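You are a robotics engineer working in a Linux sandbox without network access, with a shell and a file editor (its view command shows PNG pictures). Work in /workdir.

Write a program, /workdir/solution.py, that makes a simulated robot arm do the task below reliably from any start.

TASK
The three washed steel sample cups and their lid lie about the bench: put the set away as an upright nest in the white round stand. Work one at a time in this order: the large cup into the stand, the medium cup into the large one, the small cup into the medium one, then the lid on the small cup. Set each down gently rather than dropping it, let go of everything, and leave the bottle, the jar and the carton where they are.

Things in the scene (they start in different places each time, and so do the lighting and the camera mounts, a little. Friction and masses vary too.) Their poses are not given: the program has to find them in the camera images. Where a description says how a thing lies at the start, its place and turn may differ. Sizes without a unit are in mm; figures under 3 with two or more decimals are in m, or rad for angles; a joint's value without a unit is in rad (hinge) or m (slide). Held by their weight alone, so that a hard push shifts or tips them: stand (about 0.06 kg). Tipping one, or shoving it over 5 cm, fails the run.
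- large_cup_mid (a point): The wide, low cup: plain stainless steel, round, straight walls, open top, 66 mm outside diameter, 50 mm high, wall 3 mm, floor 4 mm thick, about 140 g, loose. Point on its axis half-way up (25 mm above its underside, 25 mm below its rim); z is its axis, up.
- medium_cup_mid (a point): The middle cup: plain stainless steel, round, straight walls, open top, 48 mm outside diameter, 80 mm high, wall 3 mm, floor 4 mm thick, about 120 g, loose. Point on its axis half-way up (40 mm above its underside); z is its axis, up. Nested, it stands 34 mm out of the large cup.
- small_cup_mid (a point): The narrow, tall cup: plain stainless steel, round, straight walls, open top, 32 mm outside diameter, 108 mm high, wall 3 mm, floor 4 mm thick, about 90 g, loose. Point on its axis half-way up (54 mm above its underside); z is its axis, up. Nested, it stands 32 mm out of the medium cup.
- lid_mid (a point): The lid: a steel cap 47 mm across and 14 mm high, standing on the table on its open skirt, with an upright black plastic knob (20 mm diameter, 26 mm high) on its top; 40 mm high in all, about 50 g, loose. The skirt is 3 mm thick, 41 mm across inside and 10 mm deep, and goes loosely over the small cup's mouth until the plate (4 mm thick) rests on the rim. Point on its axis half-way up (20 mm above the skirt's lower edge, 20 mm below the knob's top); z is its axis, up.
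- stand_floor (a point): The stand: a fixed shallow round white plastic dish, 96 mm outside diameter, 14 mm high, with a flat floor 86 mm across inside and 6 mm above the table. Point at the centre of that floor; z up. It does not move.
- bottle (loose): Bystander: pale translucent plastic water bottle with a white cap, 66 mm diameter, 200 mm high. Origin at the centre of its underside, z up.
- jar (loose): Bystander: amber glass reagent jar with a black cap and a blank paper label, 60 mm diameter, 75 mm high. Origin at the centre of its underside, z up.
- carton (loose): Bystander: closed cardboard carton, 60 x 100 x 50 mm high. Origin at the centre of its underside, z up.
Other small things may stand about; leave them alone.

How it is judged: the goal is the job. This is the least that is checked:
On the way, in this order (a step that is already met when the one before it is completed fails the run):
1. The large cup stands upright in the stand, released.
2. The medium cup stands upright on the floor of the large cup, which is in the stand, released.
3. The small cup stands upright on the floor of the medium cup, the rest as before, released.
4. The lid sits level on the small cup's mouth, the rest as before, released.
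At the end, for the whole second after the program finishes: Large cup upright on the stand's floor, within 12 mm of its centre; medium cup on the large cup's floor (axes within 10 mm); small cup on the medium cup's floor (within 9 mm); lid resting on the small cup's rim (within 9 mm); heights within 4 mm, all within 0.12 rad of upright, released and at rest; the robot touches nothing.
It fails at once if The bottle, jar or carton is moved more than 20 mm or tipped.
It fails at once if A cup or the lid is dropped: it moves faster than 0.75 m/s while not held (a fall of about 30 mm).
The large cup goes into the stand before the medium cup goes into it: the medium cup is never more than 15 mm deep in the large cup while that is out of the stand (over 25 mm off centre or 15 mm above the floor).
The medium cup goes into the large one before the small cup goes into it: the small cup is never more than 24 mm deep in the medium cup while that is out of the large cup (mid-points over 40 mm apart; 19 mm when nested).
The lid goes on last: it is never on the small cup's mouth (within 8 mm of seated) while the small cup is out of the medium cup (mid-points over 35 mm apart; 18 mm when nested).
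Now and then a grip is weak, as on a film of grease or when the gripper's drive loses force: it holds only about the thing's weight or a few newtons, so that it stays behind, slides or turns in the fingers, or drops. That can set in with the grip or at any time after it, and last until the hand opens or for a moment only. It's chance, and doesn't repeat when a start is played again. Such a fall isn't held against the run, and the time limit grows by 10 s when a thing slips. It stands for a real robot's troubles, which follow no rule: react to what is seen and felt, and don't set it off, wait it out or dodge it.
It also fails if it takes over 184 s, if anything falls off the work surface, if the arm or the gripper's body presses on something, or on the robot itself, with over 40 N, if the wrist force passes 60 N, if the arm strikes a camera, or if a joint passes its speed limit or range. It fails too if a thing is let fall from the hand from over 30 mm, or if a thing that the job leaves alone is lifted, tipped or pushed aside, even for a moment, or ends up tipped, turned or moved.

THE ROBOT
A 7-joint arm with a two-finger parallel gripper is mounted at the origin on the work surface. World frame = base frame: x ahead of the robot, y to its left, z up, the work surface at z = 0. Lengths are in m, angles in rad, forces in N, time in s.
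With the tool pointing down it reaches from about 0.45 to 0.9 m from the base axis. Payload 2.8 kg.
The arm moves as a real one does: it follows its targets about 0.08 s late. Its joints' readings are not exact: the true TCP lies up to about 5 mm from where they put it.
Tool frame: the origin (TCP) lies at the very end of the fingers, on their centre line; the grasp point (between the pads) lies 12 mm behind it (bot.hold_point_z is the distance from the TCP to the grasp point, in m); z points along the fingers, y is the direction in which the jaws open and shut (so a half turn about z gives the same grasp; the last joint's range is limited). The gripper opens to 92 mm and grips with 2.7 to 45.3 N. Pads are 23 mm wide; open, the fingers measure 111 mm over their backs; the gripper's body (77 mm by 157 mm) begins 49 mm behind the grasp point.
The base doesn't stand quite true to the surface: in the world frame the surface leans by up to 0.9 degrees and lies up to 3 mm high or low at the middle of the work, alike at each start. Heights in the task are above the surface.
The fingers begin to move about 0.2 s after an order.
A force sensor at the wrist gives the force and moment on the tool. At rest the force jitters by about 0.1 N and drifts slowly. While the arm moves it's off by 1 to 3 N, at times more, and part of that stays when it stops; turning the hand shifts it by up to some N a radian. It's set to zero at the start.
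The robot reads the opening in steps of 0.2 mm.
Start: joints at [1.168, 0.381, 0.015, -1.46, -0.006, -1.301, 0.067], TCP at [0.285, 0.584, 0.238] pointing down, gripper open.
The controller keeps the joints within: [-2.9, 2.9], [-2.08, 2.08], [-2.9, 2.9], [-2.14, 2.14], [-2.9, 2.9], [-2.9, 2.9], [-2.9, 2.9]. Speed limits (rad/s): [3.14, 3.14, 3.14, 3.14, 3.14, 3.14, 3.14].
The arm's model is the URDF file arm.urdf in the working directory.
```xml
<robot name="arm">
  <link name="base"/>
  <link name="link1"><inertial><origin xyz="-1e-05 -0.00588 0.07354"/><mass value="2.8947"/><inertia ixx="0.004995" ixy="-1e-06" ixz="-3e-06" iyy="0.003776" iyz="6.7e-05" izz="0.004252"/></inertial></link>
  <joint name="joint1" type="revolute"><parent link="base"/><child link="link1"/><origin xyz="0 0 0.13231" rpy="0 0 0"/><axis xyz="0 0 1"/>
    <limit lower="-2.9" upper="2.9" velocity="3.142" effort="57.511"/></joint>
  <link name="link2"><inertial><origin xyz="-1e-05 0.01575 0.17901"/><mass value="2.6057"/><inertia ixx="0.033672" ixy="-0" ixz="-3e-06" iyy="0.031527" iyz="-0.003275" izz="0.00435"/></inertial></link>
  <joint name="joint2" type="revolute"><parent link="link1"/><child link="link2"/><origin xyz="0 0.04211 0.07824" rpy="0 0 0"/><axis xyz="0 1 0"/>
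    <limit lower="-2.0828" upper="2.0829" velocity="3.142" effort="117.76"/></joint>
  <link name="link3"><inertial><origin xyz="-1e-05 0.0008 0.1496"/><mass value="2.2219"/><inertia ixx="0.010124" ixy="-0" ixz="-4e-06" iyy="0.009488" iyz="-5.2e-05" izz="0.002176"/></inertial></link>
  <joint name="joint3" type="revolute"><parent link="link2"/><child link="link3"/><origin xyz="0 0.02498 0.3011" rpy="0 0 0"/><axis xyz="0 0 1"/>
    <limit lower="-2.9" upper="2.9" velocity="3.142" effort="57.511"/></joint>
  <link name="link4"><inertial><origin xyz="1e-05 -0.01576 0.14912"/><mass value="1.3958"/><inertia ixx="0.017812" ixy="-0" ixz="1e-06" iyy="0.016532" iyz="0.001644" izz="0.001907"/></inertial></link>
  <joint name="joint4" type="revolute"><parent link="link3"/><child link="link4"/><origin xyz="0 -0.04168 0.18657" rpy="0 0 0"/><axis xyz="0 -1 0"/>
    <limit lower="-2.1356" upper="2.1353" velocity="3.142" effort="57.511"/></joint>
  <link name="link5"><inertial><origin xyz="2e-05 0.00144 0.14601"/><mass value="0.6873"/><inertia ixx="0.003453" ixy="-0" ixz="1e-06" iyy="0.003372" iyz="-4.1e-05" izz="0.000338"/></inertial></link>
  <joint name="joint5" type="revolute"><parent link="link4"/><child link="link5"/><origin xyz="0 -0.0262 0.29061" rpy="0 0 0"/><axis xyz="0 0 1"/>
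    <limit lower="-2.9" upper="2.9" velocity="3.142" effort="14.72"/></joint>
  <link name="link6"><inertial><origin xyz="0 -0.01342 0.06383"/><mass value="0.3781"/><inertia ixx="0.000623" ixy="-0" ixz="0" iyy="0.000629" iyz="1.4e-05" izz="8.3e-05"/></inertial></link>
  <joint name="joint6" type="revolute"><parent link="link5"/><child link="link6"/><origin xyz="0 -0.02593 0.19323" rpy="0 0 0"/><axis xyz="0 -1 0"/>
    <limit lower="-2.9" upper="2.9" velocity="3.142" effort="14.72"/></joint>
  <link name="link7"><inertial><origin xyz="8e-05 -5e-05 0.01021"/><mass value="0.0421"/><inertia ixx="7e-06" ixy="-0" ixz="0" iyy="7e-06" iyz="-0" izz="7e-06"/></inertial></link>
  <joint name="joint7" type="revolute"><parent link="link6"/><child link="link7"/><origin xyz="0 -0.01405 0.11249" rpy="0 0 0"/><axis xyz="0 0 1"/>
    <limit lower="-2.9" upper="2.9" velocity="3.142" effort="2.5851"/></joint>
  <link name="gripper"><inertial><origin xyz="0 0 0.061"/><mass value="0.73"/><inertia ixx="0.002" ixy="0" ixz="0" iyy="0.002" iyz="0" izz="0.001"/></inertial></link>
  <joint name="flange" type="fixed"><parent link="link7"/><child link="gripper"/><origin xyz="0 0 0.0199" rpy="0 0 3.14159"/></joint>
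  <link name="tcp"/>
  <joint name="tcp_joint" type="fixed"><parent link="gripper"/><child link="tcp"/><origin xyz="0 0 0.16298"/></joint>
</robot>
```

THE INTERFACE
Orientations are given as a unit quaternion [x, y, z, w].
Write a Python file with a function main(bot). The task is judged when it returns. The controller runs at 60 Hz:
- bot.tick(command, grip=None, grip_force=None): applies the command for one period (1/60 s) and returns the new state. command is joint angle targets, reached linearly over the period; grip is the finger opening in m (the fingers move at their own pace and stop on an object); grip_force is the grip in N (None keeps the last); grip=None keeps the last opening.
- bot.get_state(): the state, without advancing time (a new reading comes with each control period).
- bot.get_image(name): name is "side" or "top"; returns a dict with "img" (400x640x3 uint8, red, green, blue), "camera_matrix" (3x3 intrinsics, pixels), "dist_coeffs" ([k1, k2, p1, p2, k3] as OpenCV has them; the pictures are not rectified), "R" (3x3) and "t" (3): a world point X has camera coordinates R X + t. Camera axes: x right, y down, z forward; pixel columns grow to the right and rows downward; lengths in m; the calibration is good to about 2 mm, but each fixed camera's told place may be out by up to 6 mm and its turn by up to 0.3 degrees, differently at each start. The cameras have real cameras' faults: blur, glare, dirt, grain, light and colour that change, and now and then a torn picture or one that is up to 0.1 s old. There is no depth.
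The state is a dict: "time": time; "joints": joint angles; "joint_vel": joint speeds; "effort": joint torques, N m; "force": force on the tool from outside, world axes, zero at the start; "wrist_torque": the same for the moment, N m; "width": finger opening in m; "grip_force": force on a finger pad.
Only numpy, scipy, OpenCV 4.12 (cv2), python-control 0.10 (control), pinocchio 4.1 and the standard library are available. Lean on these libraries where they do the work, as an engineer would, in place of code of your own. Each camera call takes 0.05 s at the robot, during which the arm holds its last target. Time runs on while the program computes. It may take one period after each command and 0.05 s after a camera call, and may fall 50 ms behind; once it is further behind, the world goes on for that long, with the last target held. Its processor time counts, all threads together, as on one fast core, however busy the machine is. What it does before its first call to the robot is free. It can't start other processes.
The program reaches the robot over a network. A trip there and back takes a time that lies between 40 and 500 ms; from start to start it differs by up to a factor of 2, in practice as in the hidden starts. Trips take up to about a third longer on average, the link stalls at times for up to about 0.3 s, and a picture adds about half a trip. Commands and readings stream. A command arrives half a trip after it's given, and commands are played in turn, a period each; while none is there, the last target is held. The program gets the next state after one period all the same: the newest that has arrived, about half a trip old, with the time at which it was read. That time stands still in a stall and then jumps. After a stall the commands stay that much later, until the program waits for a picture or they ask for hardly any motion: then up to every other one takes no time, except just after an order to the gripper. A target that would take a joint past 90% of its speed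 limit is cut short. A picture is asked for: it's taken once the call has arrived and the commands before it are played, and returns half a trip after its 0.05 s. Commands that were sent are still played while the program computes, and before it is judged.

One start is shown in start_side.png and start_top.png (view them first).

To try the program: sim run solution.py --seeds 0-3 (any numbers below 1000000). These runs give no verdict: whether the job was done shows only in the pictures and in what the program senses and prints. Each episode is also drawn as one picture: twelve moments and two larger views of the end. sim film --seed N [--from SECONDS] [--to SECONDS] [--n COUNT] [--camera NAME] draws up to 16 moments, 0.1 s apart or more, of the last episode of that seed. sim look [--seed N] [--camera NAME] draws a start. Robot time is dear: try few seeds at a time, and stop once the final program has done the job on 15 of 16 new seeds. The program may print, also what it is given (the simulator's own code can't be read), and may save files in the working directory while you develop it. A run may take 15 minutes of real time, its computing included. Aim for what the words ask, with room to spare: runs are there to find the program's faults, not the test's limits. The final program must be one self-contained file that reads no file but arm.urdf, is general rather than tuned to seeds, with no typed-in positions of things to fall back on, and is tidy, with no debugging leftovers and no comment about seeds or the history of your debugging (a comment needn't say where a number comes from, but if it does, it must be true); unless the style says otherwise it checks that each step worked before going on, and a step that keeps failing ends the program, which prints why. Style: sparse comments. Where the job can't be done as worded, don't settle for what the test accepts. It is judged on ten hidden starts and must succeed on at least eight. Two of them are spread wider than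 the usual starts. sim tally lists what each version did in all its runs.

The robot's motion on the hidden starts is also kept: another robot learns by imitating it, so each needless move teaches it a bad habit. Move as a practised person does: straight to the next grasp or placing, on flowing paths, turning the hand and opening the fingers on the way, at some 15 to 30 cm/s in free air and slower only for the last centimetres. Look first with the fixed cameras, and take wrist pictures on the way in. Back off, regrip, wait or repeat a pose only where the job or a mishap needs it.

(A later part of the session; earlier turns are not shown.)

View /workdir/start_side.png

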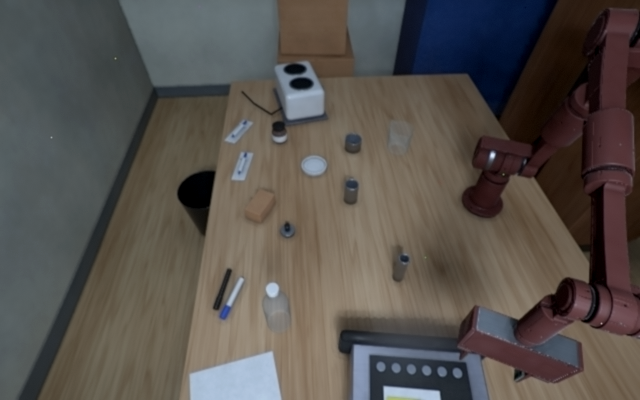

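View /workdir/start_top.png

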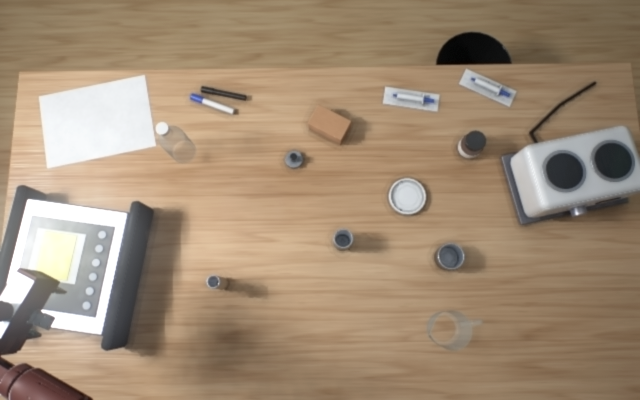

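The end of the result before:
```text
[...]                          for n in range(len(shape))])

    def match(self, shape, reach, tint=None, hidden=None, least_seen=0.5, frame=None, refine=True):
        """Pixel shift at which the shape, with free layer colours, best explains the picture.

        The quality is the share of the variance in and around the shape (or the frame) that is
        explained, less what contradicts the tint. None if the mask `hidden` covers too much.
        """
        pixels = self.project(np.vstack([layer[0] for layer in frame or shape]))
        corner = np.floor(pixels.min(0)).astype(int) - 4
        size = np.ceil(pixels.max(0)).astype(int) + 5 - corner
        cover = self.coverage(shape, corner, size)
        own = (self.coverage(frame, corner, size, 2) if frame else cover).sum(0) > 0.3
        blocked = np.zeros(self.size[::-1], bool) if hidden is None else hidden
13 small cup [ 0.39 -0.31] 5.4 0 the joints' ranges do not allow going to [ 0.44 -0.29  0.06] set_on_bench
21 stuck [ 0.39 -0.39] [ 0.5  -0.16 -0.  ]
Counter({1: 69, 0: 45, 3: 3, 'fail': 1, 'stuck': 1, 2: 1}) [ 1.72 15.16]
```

```bash
cd /workdir && ls; ls dev; ls dev/fault.json 2>&1; wc -l solution.py; python -m pyflakes solution.py; time sim run solution.py --seeds 300-303
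```

```bash
cd /workdir && sed -n 1,480p solution.py
```

```bash
cd /workdir && sed -n 481,920p solution.py
```

```bash
cd /workdir && sed -n 921,1400p solution.py
```

```text
arm.urdf
dev
pics
solution.py
start_side.png
start_top.png
cap.py
caps
cue.py
data
drop.py
ed.py
fake.py
fit1.py
fit2.py
g.png
go.sh
hv.py
lay.py
looks
m_side0.png
m_side1.png
m_top0.png
m_top1.png
names.json
nv.py
o1
o2
p.png
pl.py
probe.pkl
probe.py
runs
showdrop.py
tb.py
tc.py
tl.py
tn.py
tr.py
ts.py
tv.py
vis.py
wrap.py
z0.png
z1.png
zoom.py
ls: cannot access 'dev/fault.json': No such file or directory
1333 solution.py
seed 300: ran (34.29 s, 0.68 s of it while the program computed)
  peaks (forces smoothed over 0.04 s; joint_speed as a share of its limit): {'wrist_N': 9.55, 'joint_speed': 0.5}
  printed:
    The set is put away.
seed 301: ran (35.48 s, 0.38 s of it while the program computed)
  peaks (forces smoothed over 0.04 s; joint_speed as a share of its limit): {'wrist_N': 13.89, 'joint_speed': 0.45}
  printed:
    The set is put away.
seed 302: ran (34.52 s, 0.29 s of it while the program computed)
  peaks (forces smoothed over 0.04 s; joint_speed as a share of its limit): {'wrist_N': 12.13, 'joint_speed': 0.22}
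  printed:
    The set is put away.
seed 303: ran (32.8 s, 0.34 s of it while the program computed)
  peaks (forces smoothed over 0.04 s; joint_speed as a share of its limit): {'wrist_N': 15.17, 'joint_speed': 0.28}
  printed:
    The set is put away.
seed 300 drawn, picture: /workdir/pics/film_68_300.png
seed 301 drawn, picture: /workdir/pics/film_68_301.png
seed 302 drawn, picture: /workdir/pics/film_68_302.png
seed 303 drawn, picture: /workdir/pics/film_68_303.png
4 run

real	2m25.790s
user	0m0.067s
sys	0m0.041s
```

```text
"""Nest three steel cups and their lid in the stand.

Things are found by matching rendered models in the two fixed cameras. A Kalman filter that
also sees the hand ties cameras, arm and bench together; wrist force ends each set-down.
"""
import itertools
from collections import Counter, deque, namedtuple

import cv2
import numpy as np
import pinocchio as pin
from scipy import ndimage
from scipy.interpolate import BSpline, CubicSpline
from scipy.optimize import approx_fprime
from scipy.spatial.distance import cdist

cv2.setNumThreads(1)

DT = 1 / 60
UP = np.array([0.0, 0.0, 1.0])
CAMERAS = ("top", "side")

STAND, LARGE, MEDIUM, SMALL, LID = NEST = ("stand", "large cup", "medium cup", "small cup", "lid")
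JAR, BOTTLE = "jar", "bottle"
Size = namedtuple("Size", "radius height wall floor")
SIZE = {
    STAND: Size(0.048, 0.014, 0.005, 0.006),
    LARGE: Size(0.033, 0.050, 0.003, 0.004),
    MEDIUM: Size(0.024, 0.080, 0.003, 0.004),
    SMALL: Size(0.016, 0.108, 0.003, 0.004),
    LID: Size(0.0235, 0.040, 0.003, 0.010),
    JAR: Size(0.030, 0.075, 0, 0),
    BOTTLE: Size(0.033, 0.200, 0, 0),
}
SUPPORT = dict(zip(NEST[1:], NEST))
SEAT = {LARGE: 0.006, MEDIUM: 0.004, SMALL: 0.004, LID: 0.098}  # underside above the support's
GRIP_WIDTH = {LARGE: 0.066, MEDIUM: 0.048, SMALL: 0.032, LID: 0.020}
GRIP_HEIGHT = {LARGE: 0.024, MEDIUM: 0.056, SMALL: 0.085, LID: 0.021}  # TCP above the underside
SIDE_GRIP = {LARGE: 0.028, MEDIUM: 0.048, SMALL: 0.068, LID: 0.030}  # along the axis, when it lies
GRIP_FORCE, TIGHT_FORCE = 18.0, 40.0
MAX_OPENING = 0.092
SENSOR_TO_TCP = 0.163

FREE_SPEED, NEST_SPEED, ENTRY_SPEED, TOUCH_SPEED = 0.28, 0.08, 0.045, 0.010
ACCELERATION, JOINT_SPEED = 0.8, 1.7
LIFT, RISE = 0.035, 0.05  # straight lift, then the rise of the arch: together they clear the carton
ATTEMPTS = 5


class Mishap(Exception):
    """A step went wrong and may be tried again. If a thing was lost, `where` is the hand's place then."""

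    def __init__(self, message, where=None):
        super().__init__(message)
        self.where = where


class Failure(Exception):
    """The job cannot go on."""


# ---------------------------------------------------------------- kinematics

MODEL = pin.buildModelFromUrdf("arm.urdf")
DATA = MODEL.createData()
TCP = MODEL.getFrameId("tcp")


def tool_pose(q):
    pin.framesForwardKinematics(MODEL, DATA, q)
    return DATA.oMf[TCP].copy()


def orientation(yaw, pitch=0.0):
    """Tool pointing down with its x axis at the bearing yaw, then pitched about the jaw axis."""
    (c, s), (cp, sp) = ((np.cos(a), np.sin(a)) for a in (yaw, pitch))
    return np.array([[c * cp, s, c * sp], [s * cp, -c, s * sp], [sp, 0, -cp]])


def bearing(point):
    return np.arctan2(point[1], point[0])


def near_angle(angle, reference, period=2 * np.pi):
    return reference + (angle - reference + period / 2) % period - period / 2


def swivel_for(point, rotation):
    """Joint 3 angle that keeps the elbow off its limit when the wrist is close to the shoulder."""
    wrist = point - 0.295 * rotation[:, 2]
    return -np.clip(14.5 * (0.496 - np.linalg.norm(wrist - 0.2105 * UP)), 0, 1.5)


def solve_ik(point, rotation, swivel, q):
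    for _ in range(20):
        pose = tool_pose(q)
        error = np.r_[point - pose.translation, pin.log3(rotation @ pose.rotation.T), swivel - q[2]]
        if np.abs(error).max() < 5e-5:
            return q
        J = pin.computeFrameJacobian(MODEL, DATA, q, TCP, pin.LOCAL_WORLD_ALIGNED)
        step = np.linalg.solve(np.vstack([J, np.eye(7)[2]]), error)
        q = q + step / max(1, np.abs(step).max() / 0.4)
    raise Failure(f"the arm cannot reach {point.round(3)}")


def in_range(q):
    return np.all(np.abs(q) < MODEL.upperPositionLimit - 0.01)


# ---------------------------------------------------------------- shapes
# A shape is a list of layers, back to front. A layer is a list of point sets, and covers
# the part of a picture that all their convex hulls share.

ANGLES = np.linspace(0, 2 * np.pi, 32, endpoint=False)
BALL = np.array([p / np.linalg.norm(p) for p in itertools.product((-1, 0, 1), repeat=3) if any(p)])


def ring(radius, *heights):
    return np.vstack([np.c_[radius * np.cos(ANGLES), radius * np.sin(ANGLES), np.full(len(ANGLES), z)]
                      for z in heights])


def box(xs, ys, zs):
    return np.array(list(itertools.product(xs, ys, zs)), float)


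def vessel(r, h, wall, floor):
    mouth = ring(r - wall, h)
    return [[ring(r, 0, h)], [ring(r, h)], [mouth], [mouth, ring(r - wall, floor)]]


def placed(shape, position, rotation=np.eye(3)):
    return [[points @ rotation.T + position for points in layer] for layer in shape]


SHAPE = {name: vessel(*SIZE[name]) for name in (STAND, LARGE, MEDIUM, SMALL)}
SHAPE[LID] = [[ring(0.0235, 0, 0.014)], [ring(0.0235, 0.014)], [ring(0.010, 0.014, 0.040)]]
SHAPE[JAR] = [[ring(0.030, 0.008, 0.040)], [np.vstack([ring(0.030, 0.040), ring(0.025, 0.062)])],
              [ring(0.025, 0.062, 0.075)]]
SHAPE[BOTTLE] = [[np.vstack([ring(0.033, 0, 0.150), ring(0.015, 0.180)])], [ring(0.015, 0.182, 0.200)]]
HAND_BODY = [box((-0.0205, 0.0205), (-0.077, 0.077), (-0.083, -0.162))]
HAND_PLATE = [box((-0.0205, 0.0205), (-0.072, 0.072), (-0.162,))]
HAND_ENDS = [[box((-0.0205, 0.0205), (y,), (-0.083, -0.162))] for y in (-0.077, 0.077)]
HAND_MARK = np.array([0, 0, -0.145])
BRACKET = [[box((-0.060, -0.024), (-0.020, 0.030), (-0.120, -0.060))]]
FINGERS = [[box((-0.014, 0.014), (-0.056, 0.056), (-0.080, 0))]]
LINKS = [(7, (0, 0, 0), (0, 0, -0.11), 0.026), (6, (0, 0.06, 0), (0, -0.015, 0), 0.029),
         (5, (0, 0, 0), (0, 0, 0.19), 0.019), (5, (0, 0, -0.08), (0, 0, 0.04), 0.040),
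         (4, (0, 0, 0), (0, -0.026, 0.2), 0.04), (4, (0, 0.07, 0), (0, -0.05, 0), 0.06),
         (3, (0, 0, -0.3), (0, 0, 0.18), 0.06)]

# Typical (lightness, blueness) of each layer against the bench.
STEEL = [(-0.28, 0.0), (0.12, 0.55), (-0.28, 0.45), (-0.35, 0.45)]
TINT = {STAND: [(0.0, 0.4), (0.45, 0.95), (0.1, 0.6), (0.52, 1.25)], LARGE: STEEL, MEDIUM: STEEL, SMALL: STEEL,
        LID: [(-0.38, -0.1), (-0.12, 0.52), (-0.48, 0.27)], JAR: [(0.3, 0.6), (-0.2, 0.2), (-0.55, 0.25)],
        BOTTLE: [(-0.03, 0.25), (0.45, 1.2)]}
# Radius and height of the round face by which each thing is first spotted.
FACE = {name: SIZE[name][:2] for name in SIZE} | {LID: (0.0235, 0.014), JAR: (0.025, 0.075), BOTTLE: (0.015, 0.2)}


def lying_pose(name, axis):
    """Position and rotation of a toppled thing whose middle is above the origin."""
    across = np.cross(UP, axis) / np.hypot(*axis[:2])
    rotation = np.c_[np.cross(across, axis), across, axis]
    lowest = min((layer[0] @ rotation[2]).min() for layer in SHAPE[name])
    return np.r_[-axis[:2] * SIZE[name].height / 2, -lowest], rotation


def lying_shape(name, axis, place, eye):
    """Shape and tint of a toppled thing. A cup's last layer is the end that faces the eye."""
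    r, h, wall, _ = SIZE[name]
    top_shows = axis @ (eye - place) > 0
    if name == LID:
        skirt, plate, knob = SHAPE[LID]
        shape = [skirt, plate, knob] if top_shows else [knob, skirt, [ring(r - wall, 0)]]
        tint = [(-0.2, 0.45), (-0.3, 0.1), (-0.55, 0.2)] if top_shows else [(-0.55, 0.2), (-0.2, 0.45), (-0.45, 0.1)]
    else:
        end = h * top_shows
        shape = [[ring(r, 0, h)], [ring(0.5 * r, 0, h)], [ring(r, end)], [ring(r - wall, end)]]
        tint = [(-0.42, 0.2), (-0.1, 0.6), (-0.3, 0.2), (-0.45, 0.1)]
    position, rotation = lying_pose(name, axis)
    return placed(shape, place + position, rotation), tint


def arm_shape(q):
    tool_pose(q)
    return [[np.vstack([BALL * radius + DATA.oMi[joint].act(np.array(end, float)) for end in (a, b)])]
            for joint, a, b, radius in LINKS]


# ---------------------------------------------------------------- vision

CELL = 0.004
GRID = np.stack(np.meshgrid(0.2 + CELL * np.arange(200), -0.64 + CELL * np.arange(320), indexing="ij"), -1)
GRID_RADIUS = np.linalg.norm(GRID, axis=2)
Match = namedtuple("Match", "shift quality spread colours", defaults=(None, None))
Option = namedtuple("Option", "score place axis", defaults=(None,))


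class View:
    """One picture, the joint readings that go with it, and colours relative to the bench's."""

    def __init__(self, camera, shot, joints):
        self.camera, self.img, self.joints = camera, shot["img"], joints
        self.K, self.dist, R, self.t = (np.array(shot[k], float) for k in ("camera_matrix", "dist_coeffs", "R", "t"))
        self.rvec, self.eye = cv2.Rodrigues(R)[0], -R.T @ self.t
        spots = GRID[45:140:5, 75:245:5].reshape(-1, 2)
        u, v = np.clip(self.project(np.c_[spots, np.zeros(len(spots))]).astype(int), 0, self.size - 1).T
        bench = np.maximum(np.median(self.img[v, u], axis=0), 2)
        self.mix = np.array([[1 / 3, 1 / 3, 1 / 3], [-2, 0, 2], [2, -4, 2]]) / bench

    @property
    def size(self):
        return np.array(self.img.shape[1::-1])

    def features(self, corner=(0, 0), size=None):
        """Lightness, blueness and redness of a patch."""
        size = self.size if size is None else size
        patch = cv2.getRectSubPix(self.img, tuple(size), tuple(corner + (size - 1) / 2), patchType=cv2.CV_32F)
        return cv2.transform(patch, self.mix)

    def project(self, points):
        return cv2.projectPoints(points.reshape(-1, 3), self.rvec, self.t, self.K, self.dist)[0].reshape(-1, 2)

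    def on_plane(self, pixel, z):
        ray = cv2.undistortPoints(pixel.reshape(1, 1, 2), self.K, self.dist).ravel()
        ray = cv2.Rodrigues(self.rvec)[0].T @ np.r_[ray, 1]
        return self.eye + ray * (z - self.eye[2]) / ray[2]

    def rectified(self, image, z):
        """The image resampled on GRID at height z."""
        rows, cols = GRID.shape[0] // 8, GRID.shape[1] // 8
        coarse = GRID.reshape(rows, 8, cols, 8, 2).mean((1, 3)).reshape(-1, 2)
        pixels = self.project(np.c_[coarse, np.full(len(coarse), z)]).reshape(rows, cols, 2)
        lookup = cv2.resize(pixels.astype(np.float32), GRID.shape[1::-1])
        return cv2.remap(image, lookup, None, cv2.INTER_LINEAR, borderMode=cv2.BORDER_REPLICATE)

    def hull(self, points, corner=0, fine=1):
        """Outline in the fixed-point pixels of a patch enlarged `fine` times."""
        pixels = ((self.project(points) - corner + 0.5) * fine - 0.5).clip(-5000, 5000)
        return cv2.convexHull(np.round(pixels * 16).astype(np.int32))

    def mask(self, shape, margin=0):
        mask = np.zeros(self.size[::-1], np.uint8)
        for layer in shape:
            cv2.fillConvexPoly(mask, self.hull(layer[0]), 1, shift=4)
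        return cv2.dilate(mask, np.ones((2 * margin + 1,) * 2)) > 0

    def coverage(self, shape, corner, size, fine=4):
        """Share of each pixel of a patch in which each layer shows."""
        labels = np.zeros(size[::-1] * fine, np.uint8)
        for number, layer in enumerate(shape, 1):
            fills = [cv2.fillConvexPoly(np.zeros_like(labels), self.hull(points, corner, fine), 1, shift=4)
                     for points in layer]
            labels[np.all(fills, axis=0)] = number
        return np.array([cv2.resize(np.float32(labels == n + 1), tuple(size), interpolation=cv2.INTER_AREA)
                         for n in range(len(shape))])

    def match(self, shape, reach, tint=None, hidden=None, least_seen=0.5, frame=None, refine=True):
        """Pixel shift at which the shape, with free layer colours, best explains the picture.

        The quality is the share of the variance in and around the shape (or the frame) that is
        explained, less what contradicts the tint. None if the mask `hidden` covers too much.
        """
        pixels = self.project(np.vstack([layer[0] for layer in frame or shape]))
        corner = np.floor(pixels.min(0)).astype(int) - 4
        size = np.ceil(pixels.max(0)).astype(int) + 5 - corner
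        cover = self.coverage(shape, corner, size)
        own = (self.coverage(frame, corner, size, 2) if frame else cover).sum(0) > 0.3
        blocked = np.zeros(self.size[::-1], bool) if hidden is None else hidden
        blocked = cv2.warpAffine(blocked.view(np.uint8), np.c_[np.eye(2), -corner], tuple(size), borderValue=1)
        window = (ndimage.distance_transform_edt(~own) <= 3) & (blocked == 0)
        if (window & own).sum() <= least_seen * own.sum():
            return None
        cover = ndimage.gaussian_filter(cover, (0, 0.8, 0.8))
        v, u = np.nonzero(window)
        layers = cover[:, v, u].T
        basis = np.c_[np.ones(len(u)), (u - u.mean()) / 20, (v - v.mean()) / 20, layers]
        used = (basis ** 2).sum(0) > 0.5
        Q = np.linalg.qr(basis[:, used])[0].astype(np.float32)

        wide = self.features(corner - reach, size + 2 * reach)
        span = 2 * reach + 1
        offsets = (np.arange(span)[:, None] * wide.shape[1] + np.arange(span)).ravel()
        values = wide.reshape(-1, 3).take((v * wide.shape[1] + u)[:, None] + offsets, axis=0).reshape(len(u), -1)
        parts = Q.T @ values
        per_shift = lambda a: (a * a).sum(0).reshape(-1, 3).sum(1)
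        variance = per_shift(values) - per_shift(parts[:3]) + 1e-3 * len(u)
        quality = per_shift(parts[3:]) / variance
        if tint is not None:
            expected = Q[:, 3:].T @ layers @ np.array(tint)
            found = parts[3:].reshape(len(expected), -1, 3)[..., :2]
            agreement = np.einsum("kc,ksc->s", expected, found) / np.linalg.norm(expected)
            quality = (quality + agreement * np.abs(agreement) / variance) / 2
        best = np.argmax(quality)
        shift = np.array(divmod(best, span))[::-1] - float(reach)
        if not refine:
            return Match(shift, quality[best])

        slopes = np.stack([np.gradient(cover, axis=axis)[:, v, u].T for axis in (2, 1)])
        weight = np.ones(len(u))
        for _ in range(6):
            values = cv2.warpAffine(wide, np.c_[np.eye(2), reach + shift], tuple(size), borderMode=cv2.BORDER_REPLICATE,
                                    flags=cv2.INTER_CUBIC | cv2.WARP_INVERSE_MAP)[v, u]
            weighted = basis.T * weight
            fit = np.linalg.solve(weighted @ basis + 1e-3 * np.eye(basis.shape[1]), weighted)
            colours = fit @ values
            error = values - basis @ colours
            J = slopes @ colours[3:]
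            J = (J - basis @ (fit @ J)).reshape(2, -1)
            Jw = J * np.repeat(weight, 3)
            inverse = np.linalg.inv(Jw @ J.T + 1e-6 * np.eye(2))
            shift -= np.clip(inverse @ Jw @ error.ravel(), -0.7, 0.7)
            squares = (error ** 2).sum(1)
            weight = 1 / (1 + squares / (4 * np.median(squares) + 1e-6))
        return Match(shift, quality[best], inverse * np.mean(weight * squares), colours)


class Survey:
    """Search of the whole bench in one picture from each camera.

    Given pictures of the bench without the set, it only considers what is new in them.
    """

    def __init__(self, views, hidden=(), empty=None):
        self.views, self.hidden = views, [view.mask(hidden, 1) for view in views]
        self.features = self.news = [view.features() for view in views]
        self.ambient = [cv2.blur(f[..., 0], (41, 41)) + 0.1 for f in self.features]
        if empty:
            self.news = [(f - e) * ~mask[..., None] for f, e, mask in zip(self.features, empty, self.hidden)]

    def cues(self, lightness, z):
        return [view.rectified((f[..., 1] + lightness * f[..., 0]) / ambient, z)
                for view, f, ambient in zip(self.views, self.news, self.ambient)]

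    @staticmethod
    def peaks(score, count):
        score = score * ((GRID_RADIUS > 0.33) & (GRID_RADIUS < 0.95) & (np.abs(GRID[..., 1]) < 0.55))
        cells = np.argwhere((score == cv2.dilate(score, np.ones((9, 9)))) & (score > 0))
        return [tuple(cell) for cell in cells[np.argsort(-score[tuple(cells.T)])[:count]]]

    def rate(self, middle, shape_in, reach):
        """How well a shape fits near a point, and where. One view alone counts for less."""
        qualities, places = [], []
        for view, hidden in zip(self.views, self.hidden):
            shape, tint = shape_in(view)
            if match := view.match(shape, reach, tint, hidden=hidden, refine=False):
                qualities.append(match.quality)
                places.append(view.on_plane(view.project(middle)[0] + match.shift, middle[2])[:2])
        options = [Option(quality - 0.22, place) for quality, place in zip(qualities, places)]
        if len(places) == 2:
            disagreement = max(0, np.linalg.norm(places[0] - places[1]) - 0.015)
            options.append(Option(np.mean(qualities) - 10 * disagreement, np.mean(places, axis=0)))
        return max(options, key=lambda option: option.score, default=Option(0.0, middle[:2]))

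    def standing(self, name):
        """Likely places for a thing upright on the bench, best first. The bench's fringes count for less."""
        radius, z = FACE[name]
        half = int(radius / CELL) + 4
        distance = np.hypot(*np.mgrid[-half:half + 1, -half:half + 1]) * CELL
        inside, around = distance < radius - 0.002, np.uint8(np.abs(distance - radius - 0.011) < CELL / 2)
        score = 0
        for cue in self.cues({STAND: 1, BOTTLE: 1, JAR: -1}.get(name, -0.3), z):
            surround = cv2.filter2D(cue, -1, around / around.sum()) + cv2.dilate(cv2.blur(cue, (3, 3)), around)
            contrast = cv2.filter2D(cue, -1, inside / inside.sum()) - surround / 2
            score += np.sqrt(cv2.dilate(contrast, np.ones((3, 3))).clip(0))
        options = []
        for cell in self.peaks(cv2.GaussianBlur(score, (0, 0), 1), 12 if name in (SMALL, LID, JAR) else 7):
            shape = placed(SHAPE[name], np.r_[GRID[cell], 0])
            option = self.rate(np.r_[GRID[cell], SIZE[name].height / 2], lambda _: (shape, TINT[name]), 4)
            outlying = max(GRID_RADIUS[cell] - (0.78 if name in NEST else 0.88), abs(GRID[cell][1]) - 0.42)
            options.append(option._replace(score=option.score - np.clip(3 * outlying, 0, 0.15)))
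        return sorted(options, key=lambda option: -option.score)

    def lying(self, name):
        """Likely places and axes for a toppled thing, best first."""
        radius = SIZE[name].radius
        score = cv2.GaussianBlur(sum(self.cues(-0.3, radius)), (0, 0), 2)

        def rate(place, heading, droop, reach):
            axis = np.array([np.cos(heading) * np.cos(droop), np.sin(heading) * np.cos(droop), -np.sin(droop)])
            shape_in = lambda view: lying_shape(name, axis, np.r_[place, 0], view.eye)
            return self.rate(np.r_[place, radius], shape_in, reach)._replace(axis=axis), heading, droop

        options = []
        for cell in self.peaks(score, 2):
            blobs = ndimage.label(score > score[cell] / 2)[0]
            place = GRID[(blobs == blobs[cell]) & (np.linalg.norm(GRID - GRID[cell], axis=2) < 0.11)].mean(0)
            poses = itertools.product(np.radians(np.arange(0, 360, 30)), (0, 0.48)) if name == LID else (
                (heading, 0) for heading in np.radians(np.arange(0, 180, 15)))
            best, heading, droop = max((rate(place, *pose, 5) for pose in poses), key=lambda r: r[0].score)
            turns = np.radians(np.arange(-9, 10, 3)) * (2 if name == LID else 1)
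            refined = [rate(best.place, heading + turn, droop, 4)[0] for turn in turns]
            options.append(max(refined, key=lambda option: option.score))
        return sorted(options, key=lambda option: -option.score)

    def assign(self):
        """The best set of places, one for each thing, in which no two overlap."""
        choices = []
        for name in SIZE:
            options = self.standing(name)[:3]
            choices.append([o for o in options if o.score > options[0].score - 0.15] + [Option(0.3, None)])

        def apart(pair):
            (a, p), (b, q) = pair
            return p.place is None or q.place is None or (
                np.linalg.norm(p.place - q.place) > 0.8 * (SIZE[a].radius + SIZE[b].radius))

        ranked = sorted(itertools.product(*choices), key=lambda combination: -sum(o.score for o in combination))
        best = next(c for c in ranked if all(map(apart, itertools.combinations(zip(SIZE, c), 2))))
        return {name: option.place for name, option in zip(SIZE, best) if option.place is not None}

    def without(self, shape):
        """The pictures with a shape painted over in the bench's colour."""
        return [np.where(view.mask(shape, 4)[..., None], np.float32([1, 0, 0]), f)
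                for view, f in zip(self.views, self.features)]

    def clutter(self, known):
        """Columns (x, y, radius, top) that enclose whatever else both cameras see standing."""
        masks = []
        for view, f, ambient in zip(self.views, self.features, self.ambient):
            foreign = (f[..., 1] > 0.45 * f[..., 0]) | (f[..., 0] < 0.25 * ambient)
            masks.append(cv2.morphologyEx(np.uint8(foreign & ~view.mask(known, 4)), cv2.MORPH_OPEN, np.ones((5, 5))))
        top = np.zeros(GRID.shape[:2])
        for z in (0.05, 0.08, 0.11, 0.14):
            top[np.all([view.rectified(mask, z) for view, mask in zip(self.views, masks)], axis=0)] = z + 0.02
        edge = (top > ndimage.minimum_filter(top, 7))[::3, ::3]
        return np.c_[GRID[::3, ::3][edge], np.full(edge.sum(), 0.008), top[::3, ::3][edge]]

    def marks(self, known):
        """Columns of the carton's height on every other edge seen from above."""
        view = self.views[0]
        edges = ndimage.gaussian_gradient_magnitude(view.rectified(self.features[0][..., 0] / self.ambient[0], 0.02), 1)
        marked = edges > max(0.022, 3.5 * np.median(edges[50:140, 80:240]))
        marked &= (view.rectified(np.uint8(view.mask(known, 4)), 0.02) == 0) & (np.abs(GRID[..., 1]) < 0.5)
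        points = GRID[::4, ::4][ndimage.maximum_filter(marked, 4)[::4, ::4]]
        return np.c_[points, np.full(len(points), 0.005), np.full(len(points), 0.05)]


# ---------------------------------------------------------------- estimation

class World:
    """Extended Kalman filter for the errors of cameras, joints and bench, and where things are."""

    def __init__(self, places):
        camera = (np.zeros(7), [0.0035] * 3 + [0.0025] * 3 + [0.002])  # shift, turn, zoom
        blocks = {name: camera for name in CAMERAS}
        blocks["joints"] = (np.zeros(7), [0.0025] * 7)
        blocks["bench"] = (np.zeros(3), [0.002, 0.008, 0.008])  # height, slopes
        blocks["held"] = (np.zeros(3), [0.001] * 3)  # underside of the held thing, tool frame
        blocks |= {name: (np.r_[places[name], 0], [0.03] * 3) for name in NEST}
        ends = np.cumsum([len(mean) for mean, _ in blocks.values()])
        self.at = {name: slice(end - len(mean), end) for (name, (mean, _)), end in zip(blocks.items(), ends)}
        self.x = np.concatenate([mean for mean, _ in blocks.values()])
        self.P = np.diag(np.concatenate([sigma for _, sigma in blocks.values()]) ** 2)
        for name in NEST:
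            self.rest_on_bench(name)

    def part(self, name, x=None):
        return (self.x if x is None else x)[self.at[name]]

    def bench_height(self, point, x=None):
        return self.part("bench", x) @ [1, point[0] - 0.6, point[1]]

    def upright(self, x=None):
        _, dx, dy = self.part("bench", x)
        return pin.exp3(np.array([dy, -dx, 0]))

    def axis_point(self, name, height, x=None):
        return self.part(name, x) + self.upright(x)[:, 2] * height

    def hand(self, q, x=None):
        return tool_pose(q + self.part("joints", x))

    def held_at(self, q, x):
        return self.hand(q, x).act(self.part("held", x))

    def pixel(self, view, point, x=None):
        error = self.part(view.camera, x)
        pixel = view.project(point + error[:3] + pin.skew(error[3:6]) @ (point - view.eye))[0]
```

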